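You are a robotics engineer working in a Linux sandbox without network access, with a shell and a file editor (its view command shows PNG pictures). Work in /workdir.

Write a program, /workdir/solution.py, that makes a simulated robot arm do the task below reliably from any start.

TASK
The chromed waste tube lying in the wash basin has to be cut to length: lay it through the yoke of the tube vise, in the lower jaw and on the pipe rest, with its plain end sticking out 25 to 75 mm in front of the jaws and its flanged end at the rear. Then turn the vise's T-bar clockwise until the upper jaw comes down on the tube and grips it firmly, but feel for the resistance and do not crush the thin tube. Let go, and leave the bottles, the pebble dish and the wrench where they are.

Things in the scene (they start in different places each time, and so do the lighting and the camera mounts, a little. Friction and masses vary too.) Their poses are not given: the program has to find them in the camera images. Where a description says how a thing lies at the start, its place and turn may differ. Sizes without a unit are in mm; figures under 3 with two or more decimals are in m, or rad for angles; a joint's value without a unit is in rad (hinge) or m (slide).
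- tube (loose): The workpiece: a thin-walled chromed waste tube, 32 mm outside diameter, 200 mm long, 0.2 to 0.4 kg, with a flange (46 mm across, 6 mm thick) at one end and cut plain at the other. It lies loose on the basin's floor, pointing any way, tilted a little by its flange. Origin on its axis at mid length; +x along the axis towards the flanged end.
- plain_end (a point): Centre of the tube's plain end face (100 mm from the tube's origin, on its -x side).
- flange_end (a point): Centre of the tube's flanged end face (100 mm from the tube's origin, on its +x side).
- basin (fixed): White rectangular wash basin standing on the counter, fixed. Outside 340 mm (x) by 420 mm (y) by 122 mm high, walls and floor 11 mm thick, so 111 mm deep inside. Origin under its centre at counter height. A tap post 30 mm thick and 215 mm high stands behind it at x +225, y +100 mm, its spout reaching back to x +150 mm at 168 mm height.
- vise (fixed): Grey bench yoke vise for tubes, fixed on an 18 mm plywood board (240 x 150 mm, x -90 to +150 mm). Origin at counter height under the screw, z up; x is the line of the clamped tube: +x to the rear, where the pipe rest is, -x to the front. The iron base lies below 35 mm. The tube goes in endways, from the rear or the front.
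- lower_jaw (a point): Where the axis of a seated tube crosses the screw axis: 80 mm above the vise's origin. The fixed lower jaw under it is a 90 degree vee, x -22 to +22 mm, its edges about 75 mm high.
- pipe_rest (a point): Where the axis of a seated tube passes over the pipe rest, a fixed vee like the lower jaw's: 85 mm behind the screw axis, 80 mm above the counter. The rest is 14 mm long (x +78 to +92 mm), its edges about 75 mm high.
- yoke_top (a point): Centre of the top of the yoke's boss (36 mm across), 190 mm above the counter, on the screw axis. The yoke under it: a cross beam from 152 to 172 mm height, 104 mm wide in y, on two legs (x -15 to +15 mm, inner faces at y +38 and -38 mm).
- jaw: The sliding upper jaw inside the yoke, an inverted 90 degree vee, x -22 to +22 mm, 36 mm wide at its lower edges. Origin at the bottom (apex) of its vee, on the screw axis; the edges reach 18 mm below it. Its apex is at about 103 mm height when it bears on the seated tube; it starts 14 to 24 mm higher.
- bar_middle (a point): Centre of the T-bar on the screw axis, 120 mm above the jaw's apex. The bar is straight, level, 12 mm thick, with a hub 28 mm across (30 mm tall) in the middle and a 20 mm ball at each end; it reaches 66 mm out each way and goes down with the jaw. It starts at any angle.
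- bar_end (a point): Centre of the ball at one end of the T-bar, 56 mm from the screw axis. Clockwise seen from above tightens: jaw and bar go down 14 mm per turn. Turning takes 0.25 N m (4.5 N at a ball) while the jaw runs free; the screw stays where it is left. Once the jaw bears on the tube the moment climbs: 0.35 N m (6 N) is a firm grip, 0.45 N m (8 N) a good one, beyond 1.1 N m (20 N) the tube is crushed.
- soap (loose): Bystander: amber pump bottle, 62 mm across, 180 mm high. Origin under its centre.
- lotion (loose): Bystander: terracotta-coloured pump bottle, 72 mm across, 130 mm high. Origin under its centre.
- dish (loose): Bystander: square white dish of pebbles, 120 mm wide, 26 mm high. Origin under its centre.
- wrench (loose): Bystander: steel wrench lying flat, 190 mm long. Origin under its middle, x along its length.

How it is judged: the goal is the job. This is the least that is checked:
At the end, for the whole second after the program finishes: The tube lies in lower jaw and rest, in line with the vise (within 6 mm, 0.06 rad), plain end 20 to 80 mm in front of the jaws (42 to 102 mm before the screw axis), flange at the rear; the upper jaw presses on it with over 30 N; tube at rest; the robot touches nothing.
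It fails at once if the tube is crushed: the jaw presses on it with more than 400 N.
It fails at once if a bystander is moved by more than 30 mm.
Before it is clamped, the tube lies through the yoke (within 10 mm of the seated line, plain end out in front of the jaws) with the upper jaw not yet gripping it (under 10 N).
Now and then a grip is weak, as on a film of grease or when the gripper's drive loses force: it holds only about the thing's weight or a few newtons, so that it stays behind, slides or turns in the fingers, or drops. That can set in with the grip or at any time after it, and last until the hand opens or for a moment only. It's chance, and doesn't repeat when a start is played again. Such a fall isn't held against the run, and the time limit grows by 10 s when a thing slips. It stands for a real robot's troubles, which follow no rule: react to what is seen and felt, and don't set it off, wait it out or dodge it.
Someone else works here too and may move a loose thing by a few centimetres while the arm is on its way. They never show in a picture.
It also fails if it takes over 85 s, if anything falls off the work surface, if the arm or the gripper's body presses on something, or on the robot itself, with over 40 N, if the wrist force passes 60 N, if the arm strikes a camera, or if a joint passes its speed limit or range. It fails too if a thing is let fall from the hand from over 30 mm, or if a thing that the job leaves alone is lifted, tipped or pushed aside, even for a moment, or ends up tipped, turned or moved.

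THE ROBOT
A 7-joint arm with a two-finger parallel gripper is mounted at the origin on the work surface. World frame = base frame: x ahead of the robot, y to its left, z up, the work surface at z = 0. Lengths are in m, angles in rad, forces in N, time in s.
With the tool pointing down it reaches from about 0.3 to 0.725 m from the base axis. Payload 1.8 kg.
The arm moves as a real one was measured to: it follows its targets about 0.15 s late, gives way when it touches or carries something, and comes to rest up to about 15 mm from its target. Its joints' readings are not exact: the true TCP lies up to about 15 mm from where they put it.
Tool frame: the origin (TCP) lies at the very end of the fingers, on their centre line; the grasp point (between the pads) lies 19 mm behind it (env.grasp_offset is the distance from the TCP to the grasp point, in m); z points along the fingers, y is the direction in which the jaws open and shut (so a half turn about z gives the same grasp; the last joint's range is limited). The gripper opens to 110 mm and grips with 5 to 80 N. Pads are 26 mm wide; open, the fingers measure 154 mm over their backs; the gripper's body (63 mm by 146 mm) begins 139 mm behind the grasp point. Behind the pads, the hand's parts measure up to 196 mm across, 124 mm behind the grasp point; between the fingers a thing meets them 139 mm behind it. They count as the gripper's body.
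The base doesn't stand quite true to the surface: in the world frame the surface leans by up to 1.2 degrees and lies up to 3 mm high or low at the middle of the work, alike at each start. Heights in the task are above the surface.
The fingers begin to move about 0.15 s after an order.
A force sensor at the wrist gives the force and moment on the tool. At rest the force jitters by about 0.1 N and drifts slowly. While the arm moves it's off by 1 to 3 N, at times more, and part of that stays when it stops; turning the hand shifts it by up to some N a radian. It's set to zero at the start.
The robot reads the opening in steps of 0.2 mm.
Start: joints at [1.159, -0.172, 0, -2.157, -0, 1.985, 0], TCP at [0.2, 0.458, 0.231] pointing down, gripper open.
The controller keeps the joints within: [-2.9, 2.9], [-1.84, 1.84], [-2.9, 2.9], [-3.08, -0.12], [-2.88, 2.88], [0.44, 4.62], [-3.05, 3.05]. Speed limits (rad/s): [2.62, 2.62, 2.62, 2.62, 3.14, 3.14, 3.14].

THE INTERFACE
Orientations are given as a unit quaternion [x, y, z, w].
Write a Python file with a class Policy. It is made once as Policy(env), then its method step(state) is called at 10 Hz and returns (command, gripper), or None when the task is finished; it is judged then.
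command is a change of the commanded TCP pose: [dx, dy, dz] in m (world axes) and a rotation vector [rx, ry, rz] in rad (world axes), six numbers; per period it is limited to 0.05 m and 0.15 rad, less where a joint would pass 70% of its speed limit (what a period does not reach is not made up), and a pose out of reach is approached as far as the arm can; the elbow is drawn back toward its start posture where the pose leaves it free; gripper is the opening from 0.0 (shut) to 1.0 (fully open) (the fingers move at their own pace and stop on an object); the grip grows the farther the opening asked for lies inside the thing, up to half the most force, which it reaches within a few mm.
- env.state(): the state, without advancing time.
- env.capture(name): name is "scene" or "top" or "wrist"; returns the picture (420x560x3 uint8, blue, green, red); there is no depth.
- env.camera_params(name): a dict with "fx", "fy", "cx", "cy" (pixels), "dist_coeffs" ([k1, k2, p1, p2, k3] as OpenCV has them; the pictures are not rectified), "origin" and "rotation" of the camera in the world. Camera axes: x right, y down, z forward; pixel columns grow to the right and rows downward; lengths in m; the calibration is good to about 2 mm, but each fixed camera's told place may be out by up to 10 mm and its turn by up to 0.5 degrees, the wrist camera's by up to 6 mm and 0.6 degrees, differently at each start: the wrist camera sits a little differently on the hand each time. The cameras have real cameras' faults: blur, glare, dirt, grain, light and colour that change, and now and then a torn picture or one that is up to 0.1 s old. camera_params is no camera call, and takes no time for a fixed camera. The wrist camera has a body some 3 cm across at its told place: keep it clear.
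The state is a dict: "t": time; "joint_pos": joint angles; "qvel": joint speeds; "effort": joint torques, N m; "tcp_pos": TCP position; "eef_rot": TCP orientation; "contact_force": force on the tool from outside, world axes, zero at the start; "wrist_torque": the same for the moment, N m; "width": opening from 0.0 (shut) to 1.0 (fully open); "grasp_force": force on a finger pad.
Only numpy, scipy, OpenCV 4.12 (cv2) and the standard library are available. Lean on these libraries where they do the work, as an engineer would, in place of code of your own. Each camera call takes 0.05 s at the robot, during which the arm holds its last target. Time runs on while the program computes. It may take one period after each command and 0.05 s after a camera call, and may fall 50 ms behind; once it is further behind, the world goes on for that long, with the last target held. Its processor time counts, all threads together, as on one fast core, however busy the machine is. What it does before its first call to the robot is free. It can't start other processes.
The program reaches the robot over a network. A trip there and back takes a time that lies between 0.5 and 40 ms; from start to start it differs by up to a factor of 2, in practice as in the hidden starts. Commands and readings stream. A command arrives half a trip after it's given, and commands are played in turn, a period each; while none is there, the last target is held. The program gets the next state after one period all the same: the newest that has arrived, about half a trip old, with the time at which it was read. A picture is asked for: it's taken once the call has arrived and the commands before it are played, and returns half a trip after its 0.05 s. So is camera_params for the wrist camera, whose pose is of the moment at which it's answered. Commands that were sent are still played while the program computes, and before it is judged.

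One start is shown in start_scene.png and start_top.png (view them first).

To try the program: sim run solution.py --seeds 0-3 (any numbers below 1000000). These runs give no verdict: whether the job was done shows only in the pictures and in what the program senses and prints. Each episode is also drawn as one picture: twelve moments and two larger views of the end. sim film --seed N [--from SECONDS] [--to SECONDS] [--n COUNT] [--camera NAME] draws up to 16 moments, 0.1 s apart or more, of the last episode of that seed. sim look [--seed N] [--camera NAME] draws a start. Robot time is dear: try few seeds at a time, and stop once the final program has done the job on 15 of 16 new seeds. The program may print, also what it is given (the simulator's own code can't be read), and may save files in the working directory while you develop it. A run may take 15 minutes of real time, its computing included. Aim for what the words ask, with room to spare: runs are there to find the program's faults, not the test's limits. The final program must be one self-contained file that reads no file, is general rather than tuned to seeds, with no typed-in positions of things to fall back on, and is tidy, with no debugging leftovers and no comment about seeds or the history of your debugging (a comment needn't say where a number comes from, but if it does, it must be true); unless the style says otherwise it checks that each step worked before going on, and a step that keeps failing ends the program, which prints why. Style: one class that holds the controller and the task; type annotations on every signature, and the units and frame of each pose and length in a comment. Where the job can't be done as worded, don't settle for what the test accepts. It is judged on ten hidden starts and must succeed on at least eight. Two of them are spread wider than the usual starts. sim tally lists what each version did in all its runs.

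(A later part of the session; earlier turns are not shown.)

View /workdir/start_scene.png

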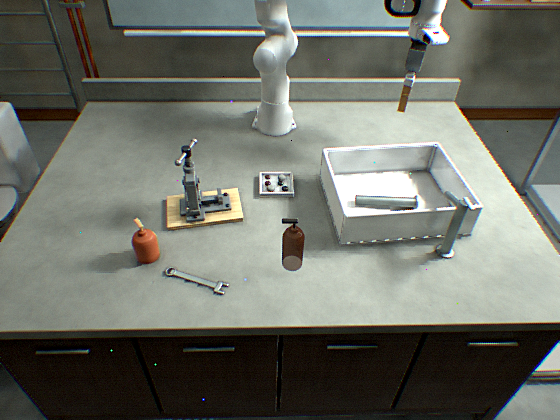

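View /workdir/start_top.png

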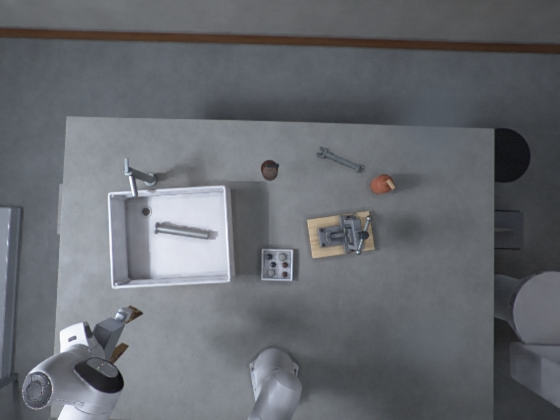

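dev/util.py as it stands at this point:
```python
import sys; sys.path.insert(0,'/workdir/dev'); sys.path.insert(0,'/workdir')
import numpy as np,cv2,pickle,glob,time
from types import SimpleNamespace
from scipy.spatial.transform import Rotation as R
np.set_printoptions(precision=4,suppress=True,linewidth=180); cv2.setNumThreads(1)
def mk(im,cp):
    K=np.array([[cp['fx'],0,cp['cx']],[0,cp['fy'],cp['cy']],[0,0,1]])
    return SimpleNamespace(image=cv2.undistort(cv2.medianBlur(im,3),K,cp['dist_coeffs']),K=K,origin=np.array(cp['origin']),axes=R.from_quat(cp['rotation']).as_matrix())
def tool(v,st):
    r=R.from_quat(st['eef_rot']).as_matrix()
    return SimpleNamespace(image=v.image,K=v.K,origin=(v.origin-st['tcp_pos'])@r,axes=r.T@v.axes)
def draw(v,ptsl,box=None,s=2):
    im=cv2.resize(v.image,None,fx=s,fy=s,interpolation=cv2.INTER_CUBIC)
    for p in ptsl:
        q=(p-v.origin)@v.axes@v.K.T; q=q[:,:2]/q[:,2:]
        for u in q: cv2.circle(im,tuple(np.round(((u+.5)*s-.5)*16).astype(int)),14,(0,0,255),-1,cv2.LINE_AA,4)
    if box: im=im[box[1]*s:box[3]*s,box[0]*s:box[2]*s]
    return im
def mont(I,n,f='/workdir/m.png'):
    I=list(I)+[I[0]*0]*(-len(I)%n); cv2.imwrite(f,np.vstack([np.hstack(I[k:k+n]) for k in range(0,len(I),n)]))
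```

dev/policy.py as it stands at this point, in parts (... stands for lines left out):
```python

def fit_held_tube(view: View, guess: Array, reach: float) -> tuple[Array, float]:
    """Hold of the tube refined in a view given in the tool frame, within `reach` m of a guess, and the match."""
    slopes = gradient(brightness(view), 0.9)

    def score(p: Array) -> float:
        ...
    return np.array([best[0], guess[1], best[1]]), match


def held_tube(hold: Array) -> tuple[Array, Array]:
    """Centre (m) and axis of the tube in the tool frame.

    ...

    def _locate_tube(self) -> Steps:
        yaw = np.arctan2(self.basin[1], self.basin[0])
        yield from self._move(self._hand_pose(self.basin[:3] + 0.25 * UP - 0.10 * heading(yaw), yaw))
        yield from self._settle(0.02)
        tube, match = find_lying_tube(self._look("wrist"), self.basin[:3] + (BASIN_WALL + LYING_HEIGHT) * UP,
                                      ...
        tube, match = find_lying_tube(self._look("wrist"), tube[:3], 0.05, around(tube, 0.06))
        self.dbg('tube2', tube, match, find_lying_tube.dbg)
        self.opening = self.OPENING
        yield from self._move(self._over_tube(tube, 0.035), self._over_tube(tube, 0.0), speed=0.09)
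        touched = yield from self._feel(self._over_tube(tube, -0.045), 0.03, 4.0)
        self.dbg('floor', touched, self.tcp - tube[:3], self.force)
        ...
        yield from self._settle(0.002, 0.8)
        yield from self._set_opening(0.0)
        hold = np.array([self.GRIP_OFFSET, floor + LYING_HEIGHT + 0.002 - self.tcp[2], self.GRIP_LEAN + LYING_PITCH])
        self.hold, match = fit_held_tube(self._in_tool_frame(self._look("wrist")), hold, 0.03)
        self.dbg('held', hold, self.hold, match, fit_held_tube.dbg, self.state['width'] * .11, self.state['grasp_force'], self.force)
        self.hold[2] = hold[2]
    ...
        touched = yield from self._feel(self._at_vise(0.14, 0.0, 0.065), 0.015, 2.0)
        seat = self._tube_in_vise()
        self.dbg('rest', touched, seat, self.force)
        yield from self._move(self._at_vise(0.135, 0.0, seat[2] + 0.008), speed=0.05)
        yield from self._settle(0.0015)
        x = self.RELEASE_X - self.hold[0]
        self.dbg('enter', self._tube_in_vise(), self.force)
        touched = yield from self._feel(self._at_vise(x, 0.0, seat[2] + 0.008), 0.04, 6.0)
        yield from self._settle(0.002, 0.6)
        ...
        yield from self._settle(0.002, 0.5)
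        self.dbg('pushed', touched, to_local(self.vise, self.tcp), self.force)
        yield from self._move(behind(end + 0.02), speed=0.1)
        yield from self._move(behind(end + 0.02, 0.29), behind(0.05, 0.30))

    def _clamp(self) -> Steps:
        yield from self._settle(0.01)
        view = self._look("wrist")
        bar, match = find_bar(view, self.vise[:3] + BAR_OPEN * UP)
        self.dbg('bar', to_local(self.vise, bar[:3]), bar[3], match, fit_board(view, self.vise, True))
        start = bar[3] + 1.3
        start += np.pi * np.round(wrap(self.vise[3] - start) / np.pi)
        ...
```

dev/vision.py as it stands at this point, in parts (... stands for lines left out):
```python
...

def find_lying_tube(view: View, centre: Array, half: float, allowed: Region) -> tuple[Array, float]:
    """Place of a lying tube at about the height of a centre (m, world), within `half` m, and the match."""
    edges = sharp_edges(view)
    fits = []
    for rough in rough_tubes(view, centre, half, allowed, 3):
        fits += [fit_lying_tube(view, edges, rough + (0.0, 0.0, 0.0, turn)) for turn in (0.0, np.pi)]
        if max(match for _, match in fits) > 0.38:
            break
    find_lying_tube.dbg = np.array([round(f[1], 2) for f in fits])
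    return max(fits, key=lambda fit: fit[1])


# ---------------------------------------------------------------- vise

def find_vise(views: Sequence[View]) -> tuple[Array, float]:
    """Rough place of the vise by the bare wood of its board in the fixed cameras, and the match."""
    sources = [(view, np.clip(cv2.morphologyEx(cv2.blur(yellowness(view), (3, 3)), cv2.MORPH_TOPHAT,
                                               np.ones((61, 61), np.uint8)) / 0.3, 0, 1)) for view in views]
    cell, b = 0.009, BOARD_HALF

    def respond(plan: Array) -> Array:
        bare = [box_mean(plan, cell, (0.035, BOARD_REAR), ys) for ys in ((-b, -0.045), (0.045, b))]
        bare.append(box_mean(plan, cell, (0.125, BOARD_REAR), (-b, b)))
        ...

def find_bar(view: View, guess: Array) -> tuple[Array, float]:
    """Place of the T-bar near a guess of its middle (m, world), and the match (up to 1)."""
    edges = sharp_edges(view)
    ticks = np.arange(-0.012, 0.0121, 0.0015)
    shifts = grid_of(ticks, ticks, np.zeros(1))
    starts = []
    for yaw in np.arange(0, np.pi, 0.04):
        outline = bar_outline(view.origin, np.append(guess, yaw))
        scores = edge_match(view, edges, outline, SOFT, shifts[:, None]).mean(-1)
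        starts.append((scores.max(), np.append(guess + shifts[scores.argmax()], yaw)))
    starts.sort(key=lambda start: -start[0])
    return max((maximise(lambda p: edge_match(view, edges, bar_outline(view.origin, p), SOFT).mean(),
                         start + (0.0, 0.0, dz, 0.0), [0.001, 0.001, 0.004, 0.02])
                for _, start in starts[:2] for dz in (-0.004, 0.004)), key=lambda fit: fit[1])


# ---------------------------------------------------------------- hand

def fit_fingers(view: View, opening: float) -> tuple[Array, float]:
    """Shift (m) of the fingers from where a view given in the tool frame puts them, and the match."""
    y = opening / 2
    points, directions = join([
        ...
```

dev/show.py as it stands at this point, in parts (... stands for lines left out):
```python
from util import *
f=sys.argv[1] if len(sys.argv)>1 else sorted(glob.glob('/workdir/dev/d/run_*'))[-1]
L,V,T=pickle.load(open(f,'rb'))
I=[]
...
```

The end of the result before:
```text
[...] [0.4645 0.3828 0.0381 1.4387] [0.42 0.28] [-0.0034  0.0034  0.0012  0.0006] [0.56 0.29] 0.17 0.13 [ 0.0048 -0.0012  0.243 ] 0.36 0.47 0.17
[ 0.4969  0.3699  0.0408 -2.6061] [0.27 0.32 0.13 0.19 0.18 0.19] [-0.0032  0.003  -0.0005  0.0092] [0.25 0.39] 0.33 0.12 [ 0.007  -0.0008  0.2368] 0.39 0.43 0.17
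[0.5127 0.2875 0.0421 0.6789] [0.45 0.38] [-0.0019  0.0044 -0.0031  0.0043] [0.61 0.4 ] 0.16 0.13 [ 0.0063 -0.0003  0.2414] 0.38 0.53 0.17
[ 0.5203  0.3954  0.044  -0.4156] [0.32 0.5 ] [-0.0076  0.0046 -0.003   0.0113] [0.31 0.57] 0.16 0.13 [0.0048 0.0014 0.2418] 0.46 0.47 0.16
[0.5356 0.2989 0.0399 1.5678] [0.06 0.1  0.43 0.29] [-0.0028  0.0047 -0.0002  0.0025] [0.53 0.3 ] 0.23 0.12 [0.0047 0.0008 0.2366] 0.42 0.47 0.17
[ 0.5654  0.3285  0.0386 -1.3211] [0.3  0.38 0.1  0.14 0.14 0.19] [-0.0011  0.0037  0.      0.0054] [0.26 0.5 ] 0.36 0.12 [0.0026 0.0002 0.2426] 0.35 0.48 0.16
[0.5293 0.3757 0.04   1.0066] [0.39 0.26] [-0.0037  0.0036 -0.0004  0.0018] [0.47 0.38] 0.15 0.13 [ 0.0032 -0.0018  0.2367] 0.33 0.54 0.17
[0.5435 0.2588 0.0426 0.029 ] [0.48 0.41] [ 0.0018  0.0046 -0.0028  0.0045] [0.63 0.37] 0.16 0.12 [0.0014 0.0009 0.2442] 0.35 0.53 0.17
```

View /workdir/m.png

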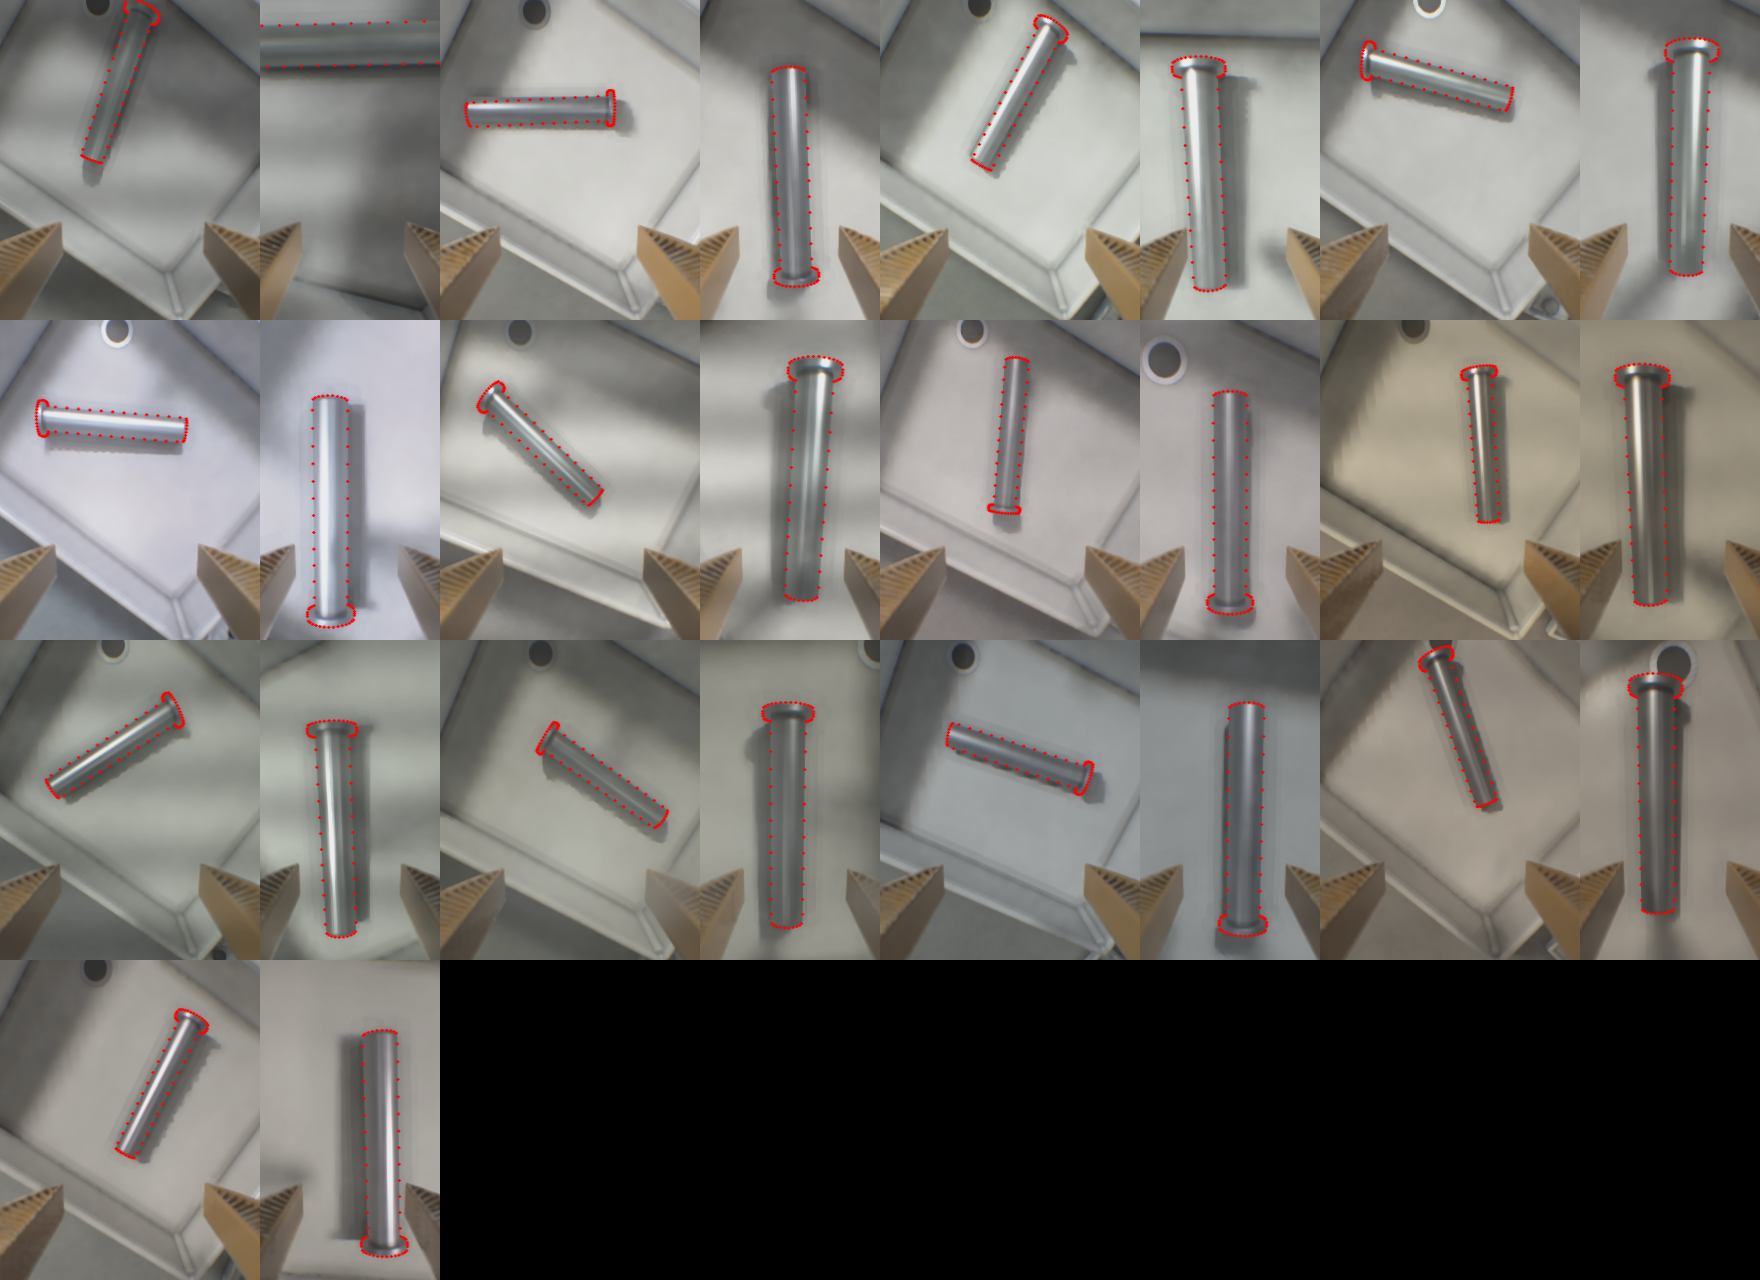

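```bash
cd /workdir; python3 - <<'E'
s=open('dev/policy.py').read()
a=s.index('    slopes = gradient(brightness(view), 0.9)'); b=s.index('def held_tube(')
s=s[:a]+'''    edges = sharp_edges(view)

    def score(p: Array) -> float:
        centre, axis = held_tube(np.array([p[0], guess[1], p[1]]))
        outline = tube_outline(view.origin, centre + (0.0, p[2], 0.0), axis + (0.0, p[3], 0.0))
        match = edge_match(view, edges, outline, SOFT)
        sides = np.r_[match[:7], match[12:19]].mean()  # ahead of the fingers
        return 0.5 * sides + 0.35 * match[24:34].mean() + 0.15 * match[38:44].mean()

    starts = list(grid_of(guess[0] + np.arange(-reach, reach + 1e-6, 0.002), guess[2] + np.array([0.0, 0.08]),
                          np.array([-0.001, 0.001]), np.zeros(1)))
    starts.sort(key=score, reverse=True)
    best, match = max((maximise(score, start, [0.001, 0.03, 0.001, 0.01]) for start in starts[:3]),
                      key=lambda fit: fit[1])
    fit_held_tube.dbg = best
    return np.array([best[0], guess[1], best[1]]), match


'''+s[b:]
s=s.replace("self.basin[:3] + 0.25 * UP - 0.10 * heading(yaw)","self.basin[:3] + 0.26 * UP - 0.075 * heading(yaw)")
a=s.index('        yield from self._move(self._over_tube(tube, 0.035)'); b=s.index('        self.hold, match = fit_held')
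s=s[:a]+'''        yield from self._move(self._over_tube(tube, 0.035), speed=0.09)
        touched = yield from self._feel(self._over_tube(tube, -0.013), 0.06, 6.0)
        yield from self._settle(0.002, 0.8)
        self.dbg('down', touched, to_local(tube,self.tcp), self.force)
        yield from self._set_opening(0.0)
        hold = np.array([self.GRIP_OFFSET, tube[2] + 0.0015 - self.tcp[2], self.GRIP_LEAN + LYING_PITCH])
'''+s[b:]
s=s.replace("seat[2] + 0.008","seat[2] + 0.010")
s=s.replace("""        self.dbg('bar', to_local(self.vise, bar[:3]), bar[3], match, fit_board""","""        self.dbg('bar', to_local(self.vise, bar[:3]), bar[3], match, fit_board""")
s=s.replace("behind(0.05, 0.30)","behind(0.07, 0.30)")
open('dev/policy.py','w').write(s)
E
cat dev/vision.py dev/policy.py dev/wrap.py > dev/run.py; sim run dev/run.py --seeds 3; python3 dev/show.py; python3 -c "
import sys;sys.path.insert(0,'dev')
from util import *
L,V,T=pickle.load(open(sorted(glob.glob('dev/d/run_*'))[-1],'rb'))
print('\n'.join(t for t in T if 'crank' in t or 'hold' in t))"
```

View /workdir/m.png

```text
seed 3: ran (50.57 s, 1.62 s of it while the program computed)
  peaks (forces smoothed over 0.04 s; joint_speed as a share of its limit): {'wrist_N': 21.87, 'joint_speed': 0.48}
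  printed:
    0.725 survey [ 0.5364  0.2908  0.     -0.0666] 0.547 [ 0.5331 -0.3092  0.      1.6247] 0.537 [ 0.0013 -0.0003 -0.0018] 0.178
    3.183 tube [0.5427 0.2614 0.0427 0.0246] 0.451 [0.45 0.42]
    /workdir/dev/d/run_1799214542235.pk
    6.525 tube2 [0.5444 0.263  0.0398 0.0326] 0.615 [0.61 0.36]
    8.375 down False [ 0.0418  0.0003 -0.0121] [-1.2265 -0.7308  0.1104]
    8.825 held [0.041  0.0131 0.106 ] [0.0441 0.0131 0.1104] 0.668 [ 0.0441  0.1104 -0.0004 -0.0073] 0.029 39.992 [-1.2276 -0.3639 -0.9516]
    13.667 vise1 [ 0.5302 -0.3104  0.0106  1.5917] 0.403 (array([0.0502, 0.0131, 0.212 ]), np.float64(0.4777663524959348)) [0.0502 0.212  0.0007 0.0032] [-0.8175 -1.114  -3.5086] [ 0.0207 -0.4542  0.0299]
    16.008 vise2 [ 0.533  -0.3073  0.0104  1.5971] 0.407 (array([0.0431, 0.0131, 0.1379]), np.float64(0.40670911169001717)) [ 0.0431  0.1379  0.0008 -0.0044]
    19.008 rest True [0.1407 0.0009 0.0802] [-0.8902 -0.5359 -0.9133]
    20.508 enter [0.1351 0.0012 0.0899] [-1.062  -1.1182 -3.1785]
    22.508 in False [ 0.0696 -0.0004  0.0901] [-1.0732 -1.0383 -3.3484]
    23.508 seated True [ 0.071  -0.0003  0.0799] [-2.378  -0.0685  2.514 ]
    27.208 pushed False [ 0.1414 -0.0009  0.0665] [-0.834  -0.1964 -0.0856]
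    30.367 bar [-0.0021  0.0011  0.2426] 2.795 0.547 (array([ 0.5327, -0.3127,  0.0095,  1.5927]), np.float64(0.4031772778064572))
    49.058 bar [-0.0029  0.0007  0.2239] 3.090 0.521 [-0.0848 -0.0947  0.132 ]
seed 3 drawn, picture: /workdir/pics/film_31_3.png
1 run
33.800 crank 0.14 lag 0.10 r 0.0430 z -0.0155 M 0.018 [-0.3792  0.0359 -0.0157] 0.005 [0.0031 0.0021 0.0028]
33.900 crank 0.28 lag 0.23 r 0.0427 z -0.0152 M 0.012 [-0.0893  0.2248 -0.1327] 0.003 [0.0025 0.0022 0.0027]
34.000 crank 0.42 lag 0.33 r 0.0415 z -0.0148 M -0.022 [ 0.501  -0.3321  0.4757] 0.002 [0.0023 0.0021 0.0025]
34.100 crank 0.56 lag 0.42 r 0.0395 z -0.0140 M 0.006 [ 0.0118 -0.0878  0.0226] 0.009 [0.0031 0.0015 0.0022]
34.200 crank 0.70 lag 0.43 r 0.0378 z -0.0130 M -0.006 [ 0.1814 -0.6518  0.6666] 0.017 [0.0048 0.0005 0.0017]
34.300 crank 0.84 lag 0.36 r 0.0377 z -0.0131 M -0.038 [ 0.7263 -0.748   0.5699] -0.001 [ 0.0067 -0.0005  0.0009]
34.400 crank 0.98 lag 0.27 r 0.0400 z -0.0146 M 0.015 [-0.9793  0.4182  0.2306] -0.011 [ 0.0081 -0.0012  0.0002]
34.500 crank 1.12 lag 0.33 r 0.0446 z -0.0167 M 0.218 [-0.1735  5.59    1.4411] -0.029 [ 0.0087 -0.0014 -0.0001]
34.600 crank 1.26 lag 0.42 r 0.0470 z -0.0178 M 0.301 [-0.0586  7.5111  2.2245] -0.050 [ 0.0081 -0.0025  0.    ]
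34.700 crank 1.40 lag 0.49 r 0.0462 z -0.0178 M 0.297 [0.2959 7.8405 1.4802] -0.064 [ 0.0069 -0.0045  0.0003]
34.800 crank 1.54 lag 0.49 r 0.0449 z -0.0177 M 0.292 [0.7556 7.8763 1.5634] -0.064 [ 0.0056 -0.0072  0.0006]
34.900 crank 1.68 lag 0.43 r 0.0460 z -0.0169 M 0.344 [4.7224 7.3698 3.003 ] -0.043 [ 0.0042 -0.0097  0.0007]
35.000 crank 1.82 lag 0.38 r 0.0479 z -0.0164 M 0.312 [3.62   5.852  2.2526] -0.017 [ 0.0025 -0.0113  0.0006]
35.100 crank 1.96 lag 0.35 r 0.0471 z -0.0167 M 0.220 [1.1484 6.5234 4.6262] -0.056 [ 0.0004 -0.0118  0.0002]
35.200 crank 2.10 lag 0.37 r 0.0460 z -0.0172 M 0.213 [1.6234 6.9495 3.0017] -0.066 [-0.0014 -0.0119 -0.0001]
35.300 crank 2.24 lag 0.41 r 0.0457 z -0.0178 M 0.222 [2.238  8.029  4.6684] -0.091 [-0.0032 -0.0121 -0.0004]
35.400 crank 2.38 lag 0.45 r 0.0458 z -0.0188 M 0.253 [3.8082 7.4111 4.1691] -0.081 [-0.0052 -0.0124 -0.0006]
35.500 crank 2.52 lag 0.45 r 0.0448 z -0.0195 M 0.228 [5.5999 5.5258 3.9253] -0.107 [-0.0078 -0.0126 -0.0007]
35.600 crank 2.66 lag 0.42 r 0.0442 z -0.0194 M 0.119 [5.4583 2.0194 2.1611] -0.138 [-0.0102 -0.0128 -0.0006]
35.700 crank 2.80 lag 0.41 r 0.0475 z -0.0190 M 0.221 [7.7584 0.066  2.4318] -0.144 [-0.0122 -0.0126 -0.0007]
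35.800 crank 2.94 lag 0.41 r 0.0497 z -0.0188 M 0.244 [ 7.0806 -1.3368  2.4984] -0.108 [-0.0143 -0.0113 -0.0009]
35.900 crank 3.08 lag 0.39 r 0.0500 z -0.0188 M 0.231 [ 6.1844 -0.9791  1.7312] -0.082 [-0.0161 -0.0091 -0.0012]
36.000 crank 3.22 lag 0.36 r 0.0494 z -0.0190 M 0.275 [ 7.0824 -0.8558  3.5907] -0.070 [-0.0173 -0.0068 -0.0017]
36.100 crank 3.36 lag 0.34 r 0.0483 z -0.0194 M 0.208 [7.4749 0.5105 2.7016] -0.098 [-0.018  -0.0045 -0.0021]
36.200 crank 3.50 lag 0.33 r 0.0466 z -0.0199 M 0.219 [ 6.5351 -1.6342  2.6504] -0.070 [-0.0181 -0.0025 -0.0026]
36.300 crank 3.64 lag 0.31 r 0.0456 z -0.0209 M 0.255 [ 7.6573 -2.4047  2.7998] -0.066 [-0.0182 -0.0009 -0.003 ]
36.400 crank 3.78 lag 0.30 r 0.0451 z -0.0218 M 0.270 [ 6.0634 -3.9659  0.5902] -0.034 [-0.018   0.0003 -0.0032]
36.500 crank 3.92 lag 0.29 r 0.0456 z -0.0227 M 0.295 [ 3.0126 -5.527   2.2281] 0.008 [-0.0177  0.0013 -0.0033]
36.600 crank 4.06 lag 0.28 r 0.0496 z -0.0249 M 0.233 [ 0.144  -4.481   1.3323] 0.019 [-0.0171  0.0022 -0.0032]
36.700 crank 4.20 lag 0.29 r 0.0521 z -0.0264 M 0.232 [ 1.1299 -4.4874  0.5208] -0.008 [-0.0153  0.0032 -0.0027]
36.800 crank 4.34 lag 0.31 r 0.0513 z -0.0264 M 0.274 [ 1.2453 -5.5912 -0.2611] -0.016 [-0.0129  0.0042 -0.0018]
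36.900 crank 4.48 lag 0.32 r 0.0504 z -0.0265 M 0.329 [ 0.1006 -6.6098  0.6187] -0.003 [-0.0106  0.005  -0.0011]
37.000 crank 4.62 lag 0.33 r 0.0496 z -0.0264 M 0.352 [-1.0121 -7.0658  0.1602] -0.002 [-0.0083  0.0057 -0.0003]
37.100 crank 4.76 lag 0.34 r 0.0487 z -0.0261 M 0.329 [ 0.1673 -7.2125  0.2463] -0.002 [-0.0062  0.0063  0.0003]
37.200 crank 4.90 lag 0.35 r 0.0474 z -0.0259 M 0.297 [-0.1743 -6.4939 -0.852 ] 0.017 [-0.0042  0.0068  0.0007]
37.300 crank 5.04 lag 0.36 r 0.0463 z -0.0257 M 0.257 [-0.8668 -5.7265  0.5898] 0.014 [-0.0024  0.0072  0.001 ]
37.400 crank 5.18 lag 0.38 r 0.0455 z -0.0253 M 0.257 [-0.016  -7.3405  0.3813] 0.003 [-0.0007  0.0076  0.0012]
37.500 crank 5.32 lag 0.40 r 0.0453 z -0.0249 M 0.267 [-0.8936 -7.7785  0.874 ] -0.002 [0.001  0.0081 0.0012]
37.600 crank 5.46 lag 0.43 r 0.0460 z -0.0241 M 0.319 [-3.5656 -6.5487  1.6811] 0.009 [0.003  0.0085 0.0011]
37.700 crank 5.60 lag 0.43 r 0.0470 z -0.0233 M 0.279 [-3.8561 -4.0262  2.2119] 0.030 [0.0053 0.0087 0.0006]
37.800 crank 5.66 lag 0.33 r 0.0477 z -0.0235 M 0.247 [-4.2933 -1.6935  4.2298] 0.027 [ 0.0078  0.0084 -0.0001]
37.900 crank 5.72 lag 0.24 r 0.0468 z -0.0240 M 0.211 [-3.8902 -0.6517  4.758 ] 0.027 [ 0.0102  0.0074 -0.0009]
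38.000 crank 5.78 lag 0.19 r 0.0458 z -0.0249 M 0.239 [-6.1595  0.6974  6.8521] -0.040 [ 0.0122  0.0062 -0.0017]
38.100 crank 5.84 lag 0.19 r 0.0454 z -0.0249 M 0.294 [-7.1446  0.7819  5.9135] -0.029 [ 0.0135  0.0051 -0.0023]
38.200 crank 5.90 lag 0.18 r 0.0449 z -0.0252 M 0.270 [-6.6884  0.915   7.3336] -0.032 [ 0.0146  0.004  -0.0029]
38.300 crank 5.96 lag 0.15 r 0.0443 z -0.0255 M 0.282 [-6.671   1.5173  7.969 ] -0.020 [ 0.0154  0.0031 -0.0035]
38.400 crank 6.02 lag 0.12 r 0.0438 z -0.0259 M 0.317 [-7.3997  1.8276  7.2057] -0.016 [ 0.016   0.0023 -0.004 ]
38.500 crank 6.08 lag 0.11 r 0.0442 z -0.0272 M 0.280 [-6.1895  1.8758  5.8221] -0.006 [ 0.0161  0.0017 -0.0045]
38.600 crank 6.14 lag 0.10 r 0.0452 z -0.0298 M 0.282 [-5.448   2.3866  4.2787] 0.013 [ 0.016   0.0011 -0.0046]
38.700 crank 6.20 lag 0.10 r 0.0460 z -0.0321 M 0.257 [-4.1142  2.6927  1.792 ] 0.034 [ 0.0156  0.0002 -0.004 ]
38.800 crank 6.26 lag 0.10 r 0.0463 z -0.0338 M 0.330 [-6.9727  0.9722  3.1121] 0.024 [ 0.0151 -0.0009 -0.0027]
38.900 crank 6.32 lag 0.11 r 0.0456 z -0.0335 M 0.332 [-6.8765  1.819   0.6999] 0.021 [ 0.0144 -0.0021 -0.0009]
39.000 crank 6.38 lag 0.13 r 0.0454 z -0.0334 M 0.322 [-6.6745  1.7869 -0.4112] 0.024 [ 0.0139 -0.003   0.0007]
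39.100 crank 6.44 lag 0.14 r 0.0456 z -0.0322 M 0.277 [-4.6975  2.9471  0.7768] 0.025 [ 0.0137 -0.0041  0.0023]
39.200 crank 6.50 lag 0.15 r 0.0462 z -0.0309 M 0.287 [-4.3703  3.5656 -1.0494] 0.026 [ 0.0134 -0.0053  0.0034]
39.300 crank 6.56 lag 0.16 r 0.0463 z -0.0309 M 0.301 [-4.9497  3.7864 -1.8152] 0.014 [ 0.0131 -0.0066  0.0042]
39.400 crank 6.62 lag 0.16 r 0.0458 z -0.0306 M 0.298 [-4.9295  3.7513 -2.0287] 0.017 [ 0.0127 -0.008   0.0048]
39.500 crank 6.68 lag 0.14 r 0.0460 z -0.0299 M 0.316 [-3.722   5.0019 -1.638 ] 0.030 [ 0.0124 -0.0094  0.0054]
39.600 crank 6.74 lag 0.12 r 0.0468 z -0.0281 M 0.319 [-4.0547  4.459  -0.7263] 0.039 [ 0.0118 -0.0105  0.0057]
39.700 crank 6.80 lag 0.11 r 0.0467 z -0.0273 M 0.296 [-4.2002  4.2521 -0.4287] 0.024 [ 0.0108 -0.0115  0.0054]
39.800 crank 6.86 lag 0.12 r 0.0461 z -0.0273 M 0.277 [-4.1448  4.3187 -0.0822] 0.011 [ 0.0096 -0.0124  0.0049]
39.900 crank 6.92 lag 0.12 r 0.0456 z -0.0274 M 0.279 [-3.964   4.83    0.3844] 0.003 [ 0.0086 -0.0132  0.0043]
40.000 crank 6.98 lag 0.15 r 0.0453 z -0.0275 M 0.261 [-3.8621  6.0542  1.5576] -0.060 [ 0.0078 -0.0139  0.0037]
40.100 crank 7.04 lag 0.18 r 0.0450 z -0.0277 M 0.251 [-3.1424  6.265   0.9249] -0.063 [ 0.0071 -0.0148  0.0031]
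40.200 crank 7.10 lag 0.19 r 0.0452 z -0.0280 M 0.257 [-2.684   6.7815  1.88  ] -0.072 [ 0.0066 -0.0161  0.0025]
40.300 crank 7.16 lag 0.19 r 0.0453 z -0.0284 M 0.279 [-1.5269  7.6943  1.4364] -0.076 [ 0.006  -0.0175  0.0019]
40.400 crank 7.22 lag 0.17 r 0.0453 z -0.0288 M 0.270 [-1.0663  7.4457  1.7804] -0.071 [ 0.0053 -0.0188  0.0015]
40.500 crank 7.28 lag 0.14 r 0.0453 z -0.0292 M 0.250 [-0.5177  7.1542  1.6882] -0.076 [ 0.0044 -0.0198  0.0011]
40.600 crank 7.34 lag 0.12 r 0.0455 z -0.0296 M 0.222 [-1.1437  6.2018  1.4655] -0.061 [ 0.0035 -0.0204  0.0008]
40.700 crank 7.40 lag 0.09 r 0.0459 z -0.0298 M 0.226 [-0.066   6.0324  2.0843] -0.051 [ 0.0024 -0.0206  0.0006]
40.800 crank 7.46 lag 0.08 r 0.0464 z -0.0300 M 0.262 [1.1585 6.3669 2.2576] -0.038 [ 0.0012 -0.0205  0.0004]
40.900 crank 7.52 lag 0.07 r 0.0466 z -0.0301 M 0.197 [2.3615 4.6218 1.7167] -0.037 [-0.     -0.02    0.0002]
41.000 crank 7.58 lag 0.07 r 0.0468 z -0.0302 M 0.249 [2.4434 5.5615 2.4815] -0.033 [-0.0013 -0.0193 -0.    ]
41.100 crank 7.64 lag 0.08 r 0.0466 z -0.0303 M 0.224 [2.0578 5.2002 2.1417] -0.037 [-0.0026 -0.0186 -0.0002]
41.200 crank 7.70 lag 0.09 r 0.0462 z -0.0304 M 0.243 [2.9558 5.0736 2.1691] -0.025 [-0.0039 -0.0179 -0.0004]
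41.300 crank 7.76 lag 0.10 r 0.0459 z -0.0305 M 0.235 [2.9811 4.7595 2.4978] -0.020 [-0.005  -0.0173 -0.0006]
41.400 crank 7.82 lag 0.10 r 0.0458 z -0.0305 M 0.200 [3.0919 3.8077 2.4684] -0.020 [-0.0061 -0.0168 -0.0008]
41.500 crank 7.88 lag 0.10 r 0.0458 z -0.0306 M 0.239 [3.0612 4.8327 2.0896] -0.023 [-0.0071 -0.0163 -0.0011]
41.600 crank 7.94 lag 0.10 r 0.0459 z -0.0306 M 0.271 [4.2168 4.7112 2.4131] -0.017 [-0.0081 -0.0157 -0.0014]
41.700 crank 8.00 lag 0.10 r 0.0461 z -0.0307 M 0.177 [2.2128 3.9936 2.2452] -0.031 [-0.009  -0.015  -0.0017]
41.800 crank 8.06 lag 0.11 r 0.0455 z -0.0309 M 0.208 [3.3131 4.1953 3.6649] -0.035 [-0.01   -0.0142 -0.0021]
41.900 crank 8.12 lag 0.12 r 0.0450 z -0.0311 M 0.194 [2.7763 4.5493 4.5227] -0.040 [-0.0108 -0.0135 -0.0024]
42.000 crank 8.18 lag 0.13 r 0.0444 z -0.0314 M 0.197 [2.7824 5.2672 4.8624] -0.054 [-0.0116 -0.013  -0.0027]
42.100 crank 8.24 lag 0.14 r 0.0442 z -0.0317 M 0.220 [3.5874 5.3945 4.2444] -0.055 [-0.0124 -0.0127 -0.0029]
42.200 crank 8.30 lag 0.14 r 0.0441 z -0.0323 M 0.187 [3.1734 5.7626 4.3811] -0.078 [-0.0131 -0.0125 -0.0031]
42.300 crank 8.36 lag 0.14 r 0.0443 z -0.0333 M 0.186 [2.9798 5.7353 5.0766] -0.065 [-0.0139 -0.0122 -0.0031]
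42.400 crank 8.42 lag 0.14 r 0.0442 z -0.0343 M 0.189 [3.4599 6.3755 4.6109] -0.086 [-0.0147 -0.012  -0.0029]
42.500 crank 8.48 lag 0.12 r 0.0440 z -0.0347 M 0.152 [4.6354 3.9081 3.4808] -0.106 [-0.0155 -0.0116 -0.0025]
42.600 crank 8.54 lag 0.10 r 0.0436 z -0.0350 M 0.123 [4.8337 2.8818 2.7009] -0.118 [-0.016  -0.0112 -0.0019]
42.700 crank 8.60 lag 0.08 r 0.0443 z -0.0346 M 0.166 [5.6778 1.5031 1.7278] -0.094 [-0.0161 -0.0107 -0.0013]
42.800 crank 8.66 lag 0.08 r 0.0457 z -0.0346 M 0.202 [7.174  0.4251 1.5407] -0.122 [-0.016  -0.0099 -0.0009]
42.900 crank 8.72 lag 0.09 r 0.0467 z -0.0343 M 0.200 [6.6733 0.7292 1.0562] -0.113 [-0.0159 -0.0088 -0.0005]
43.000 crank 8.78 lag 0.11 r 0.0466 z -0.0342 M 0.180 [ 6.0959 -0.0676 -0.0944] -0.101 [-0.016  -0.0074 -0.0003]
43.100 crank 8.84 lag 0.12 r 0.0459 z -0.0341 M 0.223 [ 6.7635 -0.3039 -0.4461] -0.084 [-0.0162 -0.006  -0.0001]
43.200 crank 8.90 lag 0.13 r 0.0451 z -0.0342 M 0.237 [ 7.0441 -0.7498  0.918 ] -0.079 [-0.0166 -0.0049  0.0001]
43.300 crank 8.96 lag 0.13 r 0.0446 z -0.0341 M 0.227 [ 6.9406 -1.0255  0.6512] -0.083 [-0.0171 -0.0039  0.0002]
43.400 crank 9.02 lag 0.12 r 0.0442 z -0.0339 M 0.178 [ 5.5979 -2.3702  0.639 ] -0.078 [-0.0174 -0.0031  0.0002]
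43.500 crank 9.08 lag 0.11 r 0.0440 z -0.0336 M 0.221 [ 6.0075 -2.452   0.6977] -0.057 [-0.0176 -0.0024  0.0002]
43.600 crank 9.14 lag 0.10 r 0.0444 z -0.0332 M 0.260 [ 6.9866 -2.4798  1.9073] -0.068 [-0.0176 -0.0018 -0.    ]
43.700 crank 9.20 lag 0.09 r 0.0451 z -0.0324 M 0.226 [ 4.8042 -4.1123  0.7965] -0.037 [-0.0173 -0.0011 -0.0004]
43.800 crank 9.26 lag 0.07 r 0.0460 z -0.0330 M 0.213 [ 4.9313 -3.4185  1.0896] -0.056 [-0.0169 -0.0003 -0.001 ]
43.900 crank 9.32 lag 0.07 r 0.0459 z -0.0335 M 0.202 [ 4.473  -3.1667  2.2782] -0.046 [-0.0161  0.0007 -0.0015]
44.000 crank 9.38 lag 0.06 r 0.0462 z -0.0338 M 0.230 [ 4.3757 -3.9102  2.814 ] -0.034 [-0.0152  0.0016 -0.0019]
44.100 crank 9.44 lag 0.07 r 0.0461 z -0.0342 M 0.224 [ 4.3474 -3.4038  2.3832] -0.029 [-0.0142  0.0025 -0.0022]
44.200 crank 9.50 lag 0.08 r 0.0459 z -0.0345 M 0.222 [ 4.5778 -2.7557  2.3628] -0.023 [-0.0131  0.0033 -0.0024]
44.300 crank 9.56 lag 0.09 r 0.0457 z -0.0349 M 0.227 [ 4.8408 -3.2052  2.7621] -0.038 [-0.0122  0.0041 -0.0026]
44.400 crank 9.62 lag 0.11 r 0.0451 z -0.0351 M 0.246 [ 5.2386 -3.247   3.101 ] -0.029 [-0.0115  0.0049 -0.0027]
44.500 crank 9.68 lag 0.12 r 0.0444 z -0.0353 M 0.225 [ 4.8561 -3.0235  2.5026] -0.024 [-0.0109  0.0057 -0.0028]
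44.600 crank 9.74 lag 0.12 r 0.0440 z -0.0357 M 0.241 [ 4.7541 -3.8192  2.669 ] -0.025 [-0.0106  0.0063 -0.0029]
44.700 crank 9.80 lag 0.13 r 0.0437 z -0.0362 M 0.256 [ 4.8886 -4.164   1.7238] -0.021 [-0.0103  0.0069 -0.0029]
44.800 crank 9.86 lag 0.14 r 0.0432 z -0.0364 M 0.280 [ 5.9088 -4.0722  2.0816] -0.015 [-0.0101  0.0075 -0.0028]
44.900 crank 9.92 lag 0.17 r 0.0428 z -0.0364 M 0.287 [ 5.645  -5.0361  1.7729] -0.029 [-0.0101  0.0081 -0.0027]
45.000 crank 9.98 lag 0.21 r 0.0425 z -0.0363 M 0.323 [ 6.0673 -5.5985  1.5498] -0.020 [-0.0103  0.0089 -0.0026]
45.100 crank 10.04 lag 0.24 r 0.0421 z -0.0363 M 0.395 [ 5.1538 -8.1928  0.7724] -0.012 [-0.0109  0.0101 -0.0025]
45.200 crank 10.10 lag 0.28 r 0.0424 z -0.0366 M 0.427 [ 7.1391 -8.4669  0.7825] -0.038 [-0.0118  0.0117 -0.0025]
45.300 crank 10.16 lag 0.31 r 0.0419 z -0.0367 M 0.466 [ 7.4714 -9.7542  0.8496] -0.045 [-0.0126  0.0138 -0.0025]
45.400 crank 10.22 lag 0.34 r 0.0414 z -0.0367 M 0.517 [  7.493  -11.2621   0.6726] -0.041 [-0.0137  0.0161 -0.0025]
45.500 crank 10.28 lag 0.37 r 0.0413 z -0.0368 M 0.491 [  7.273  -13.6001   0.0981] -0.146 [-0.015   0.0188 -0.0025]
45.600 crank 10.34 lag 0.41 r 0.0410 z -0.0368 M 0.557 [  7.2708 -16.0999  -0.2822] -0.167 [-0.0162  0.0218 -0.0026]
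45.700 crank 10.40 lag 0.44 r 0.0407 z -0.0369 M 0.631 [  7.7747 -18.8959  -0.8216] -0.201 [-0.0176  0.025  -0.0026]
45.800 hold 0.422 0.662
45.900 hold 0.421 0.667
46.000 hold 0.421 0.670
46.100 hold 0.421 0.662
46.200 hold 0.421 0.651
46.300 hold 0.421 0.653
```

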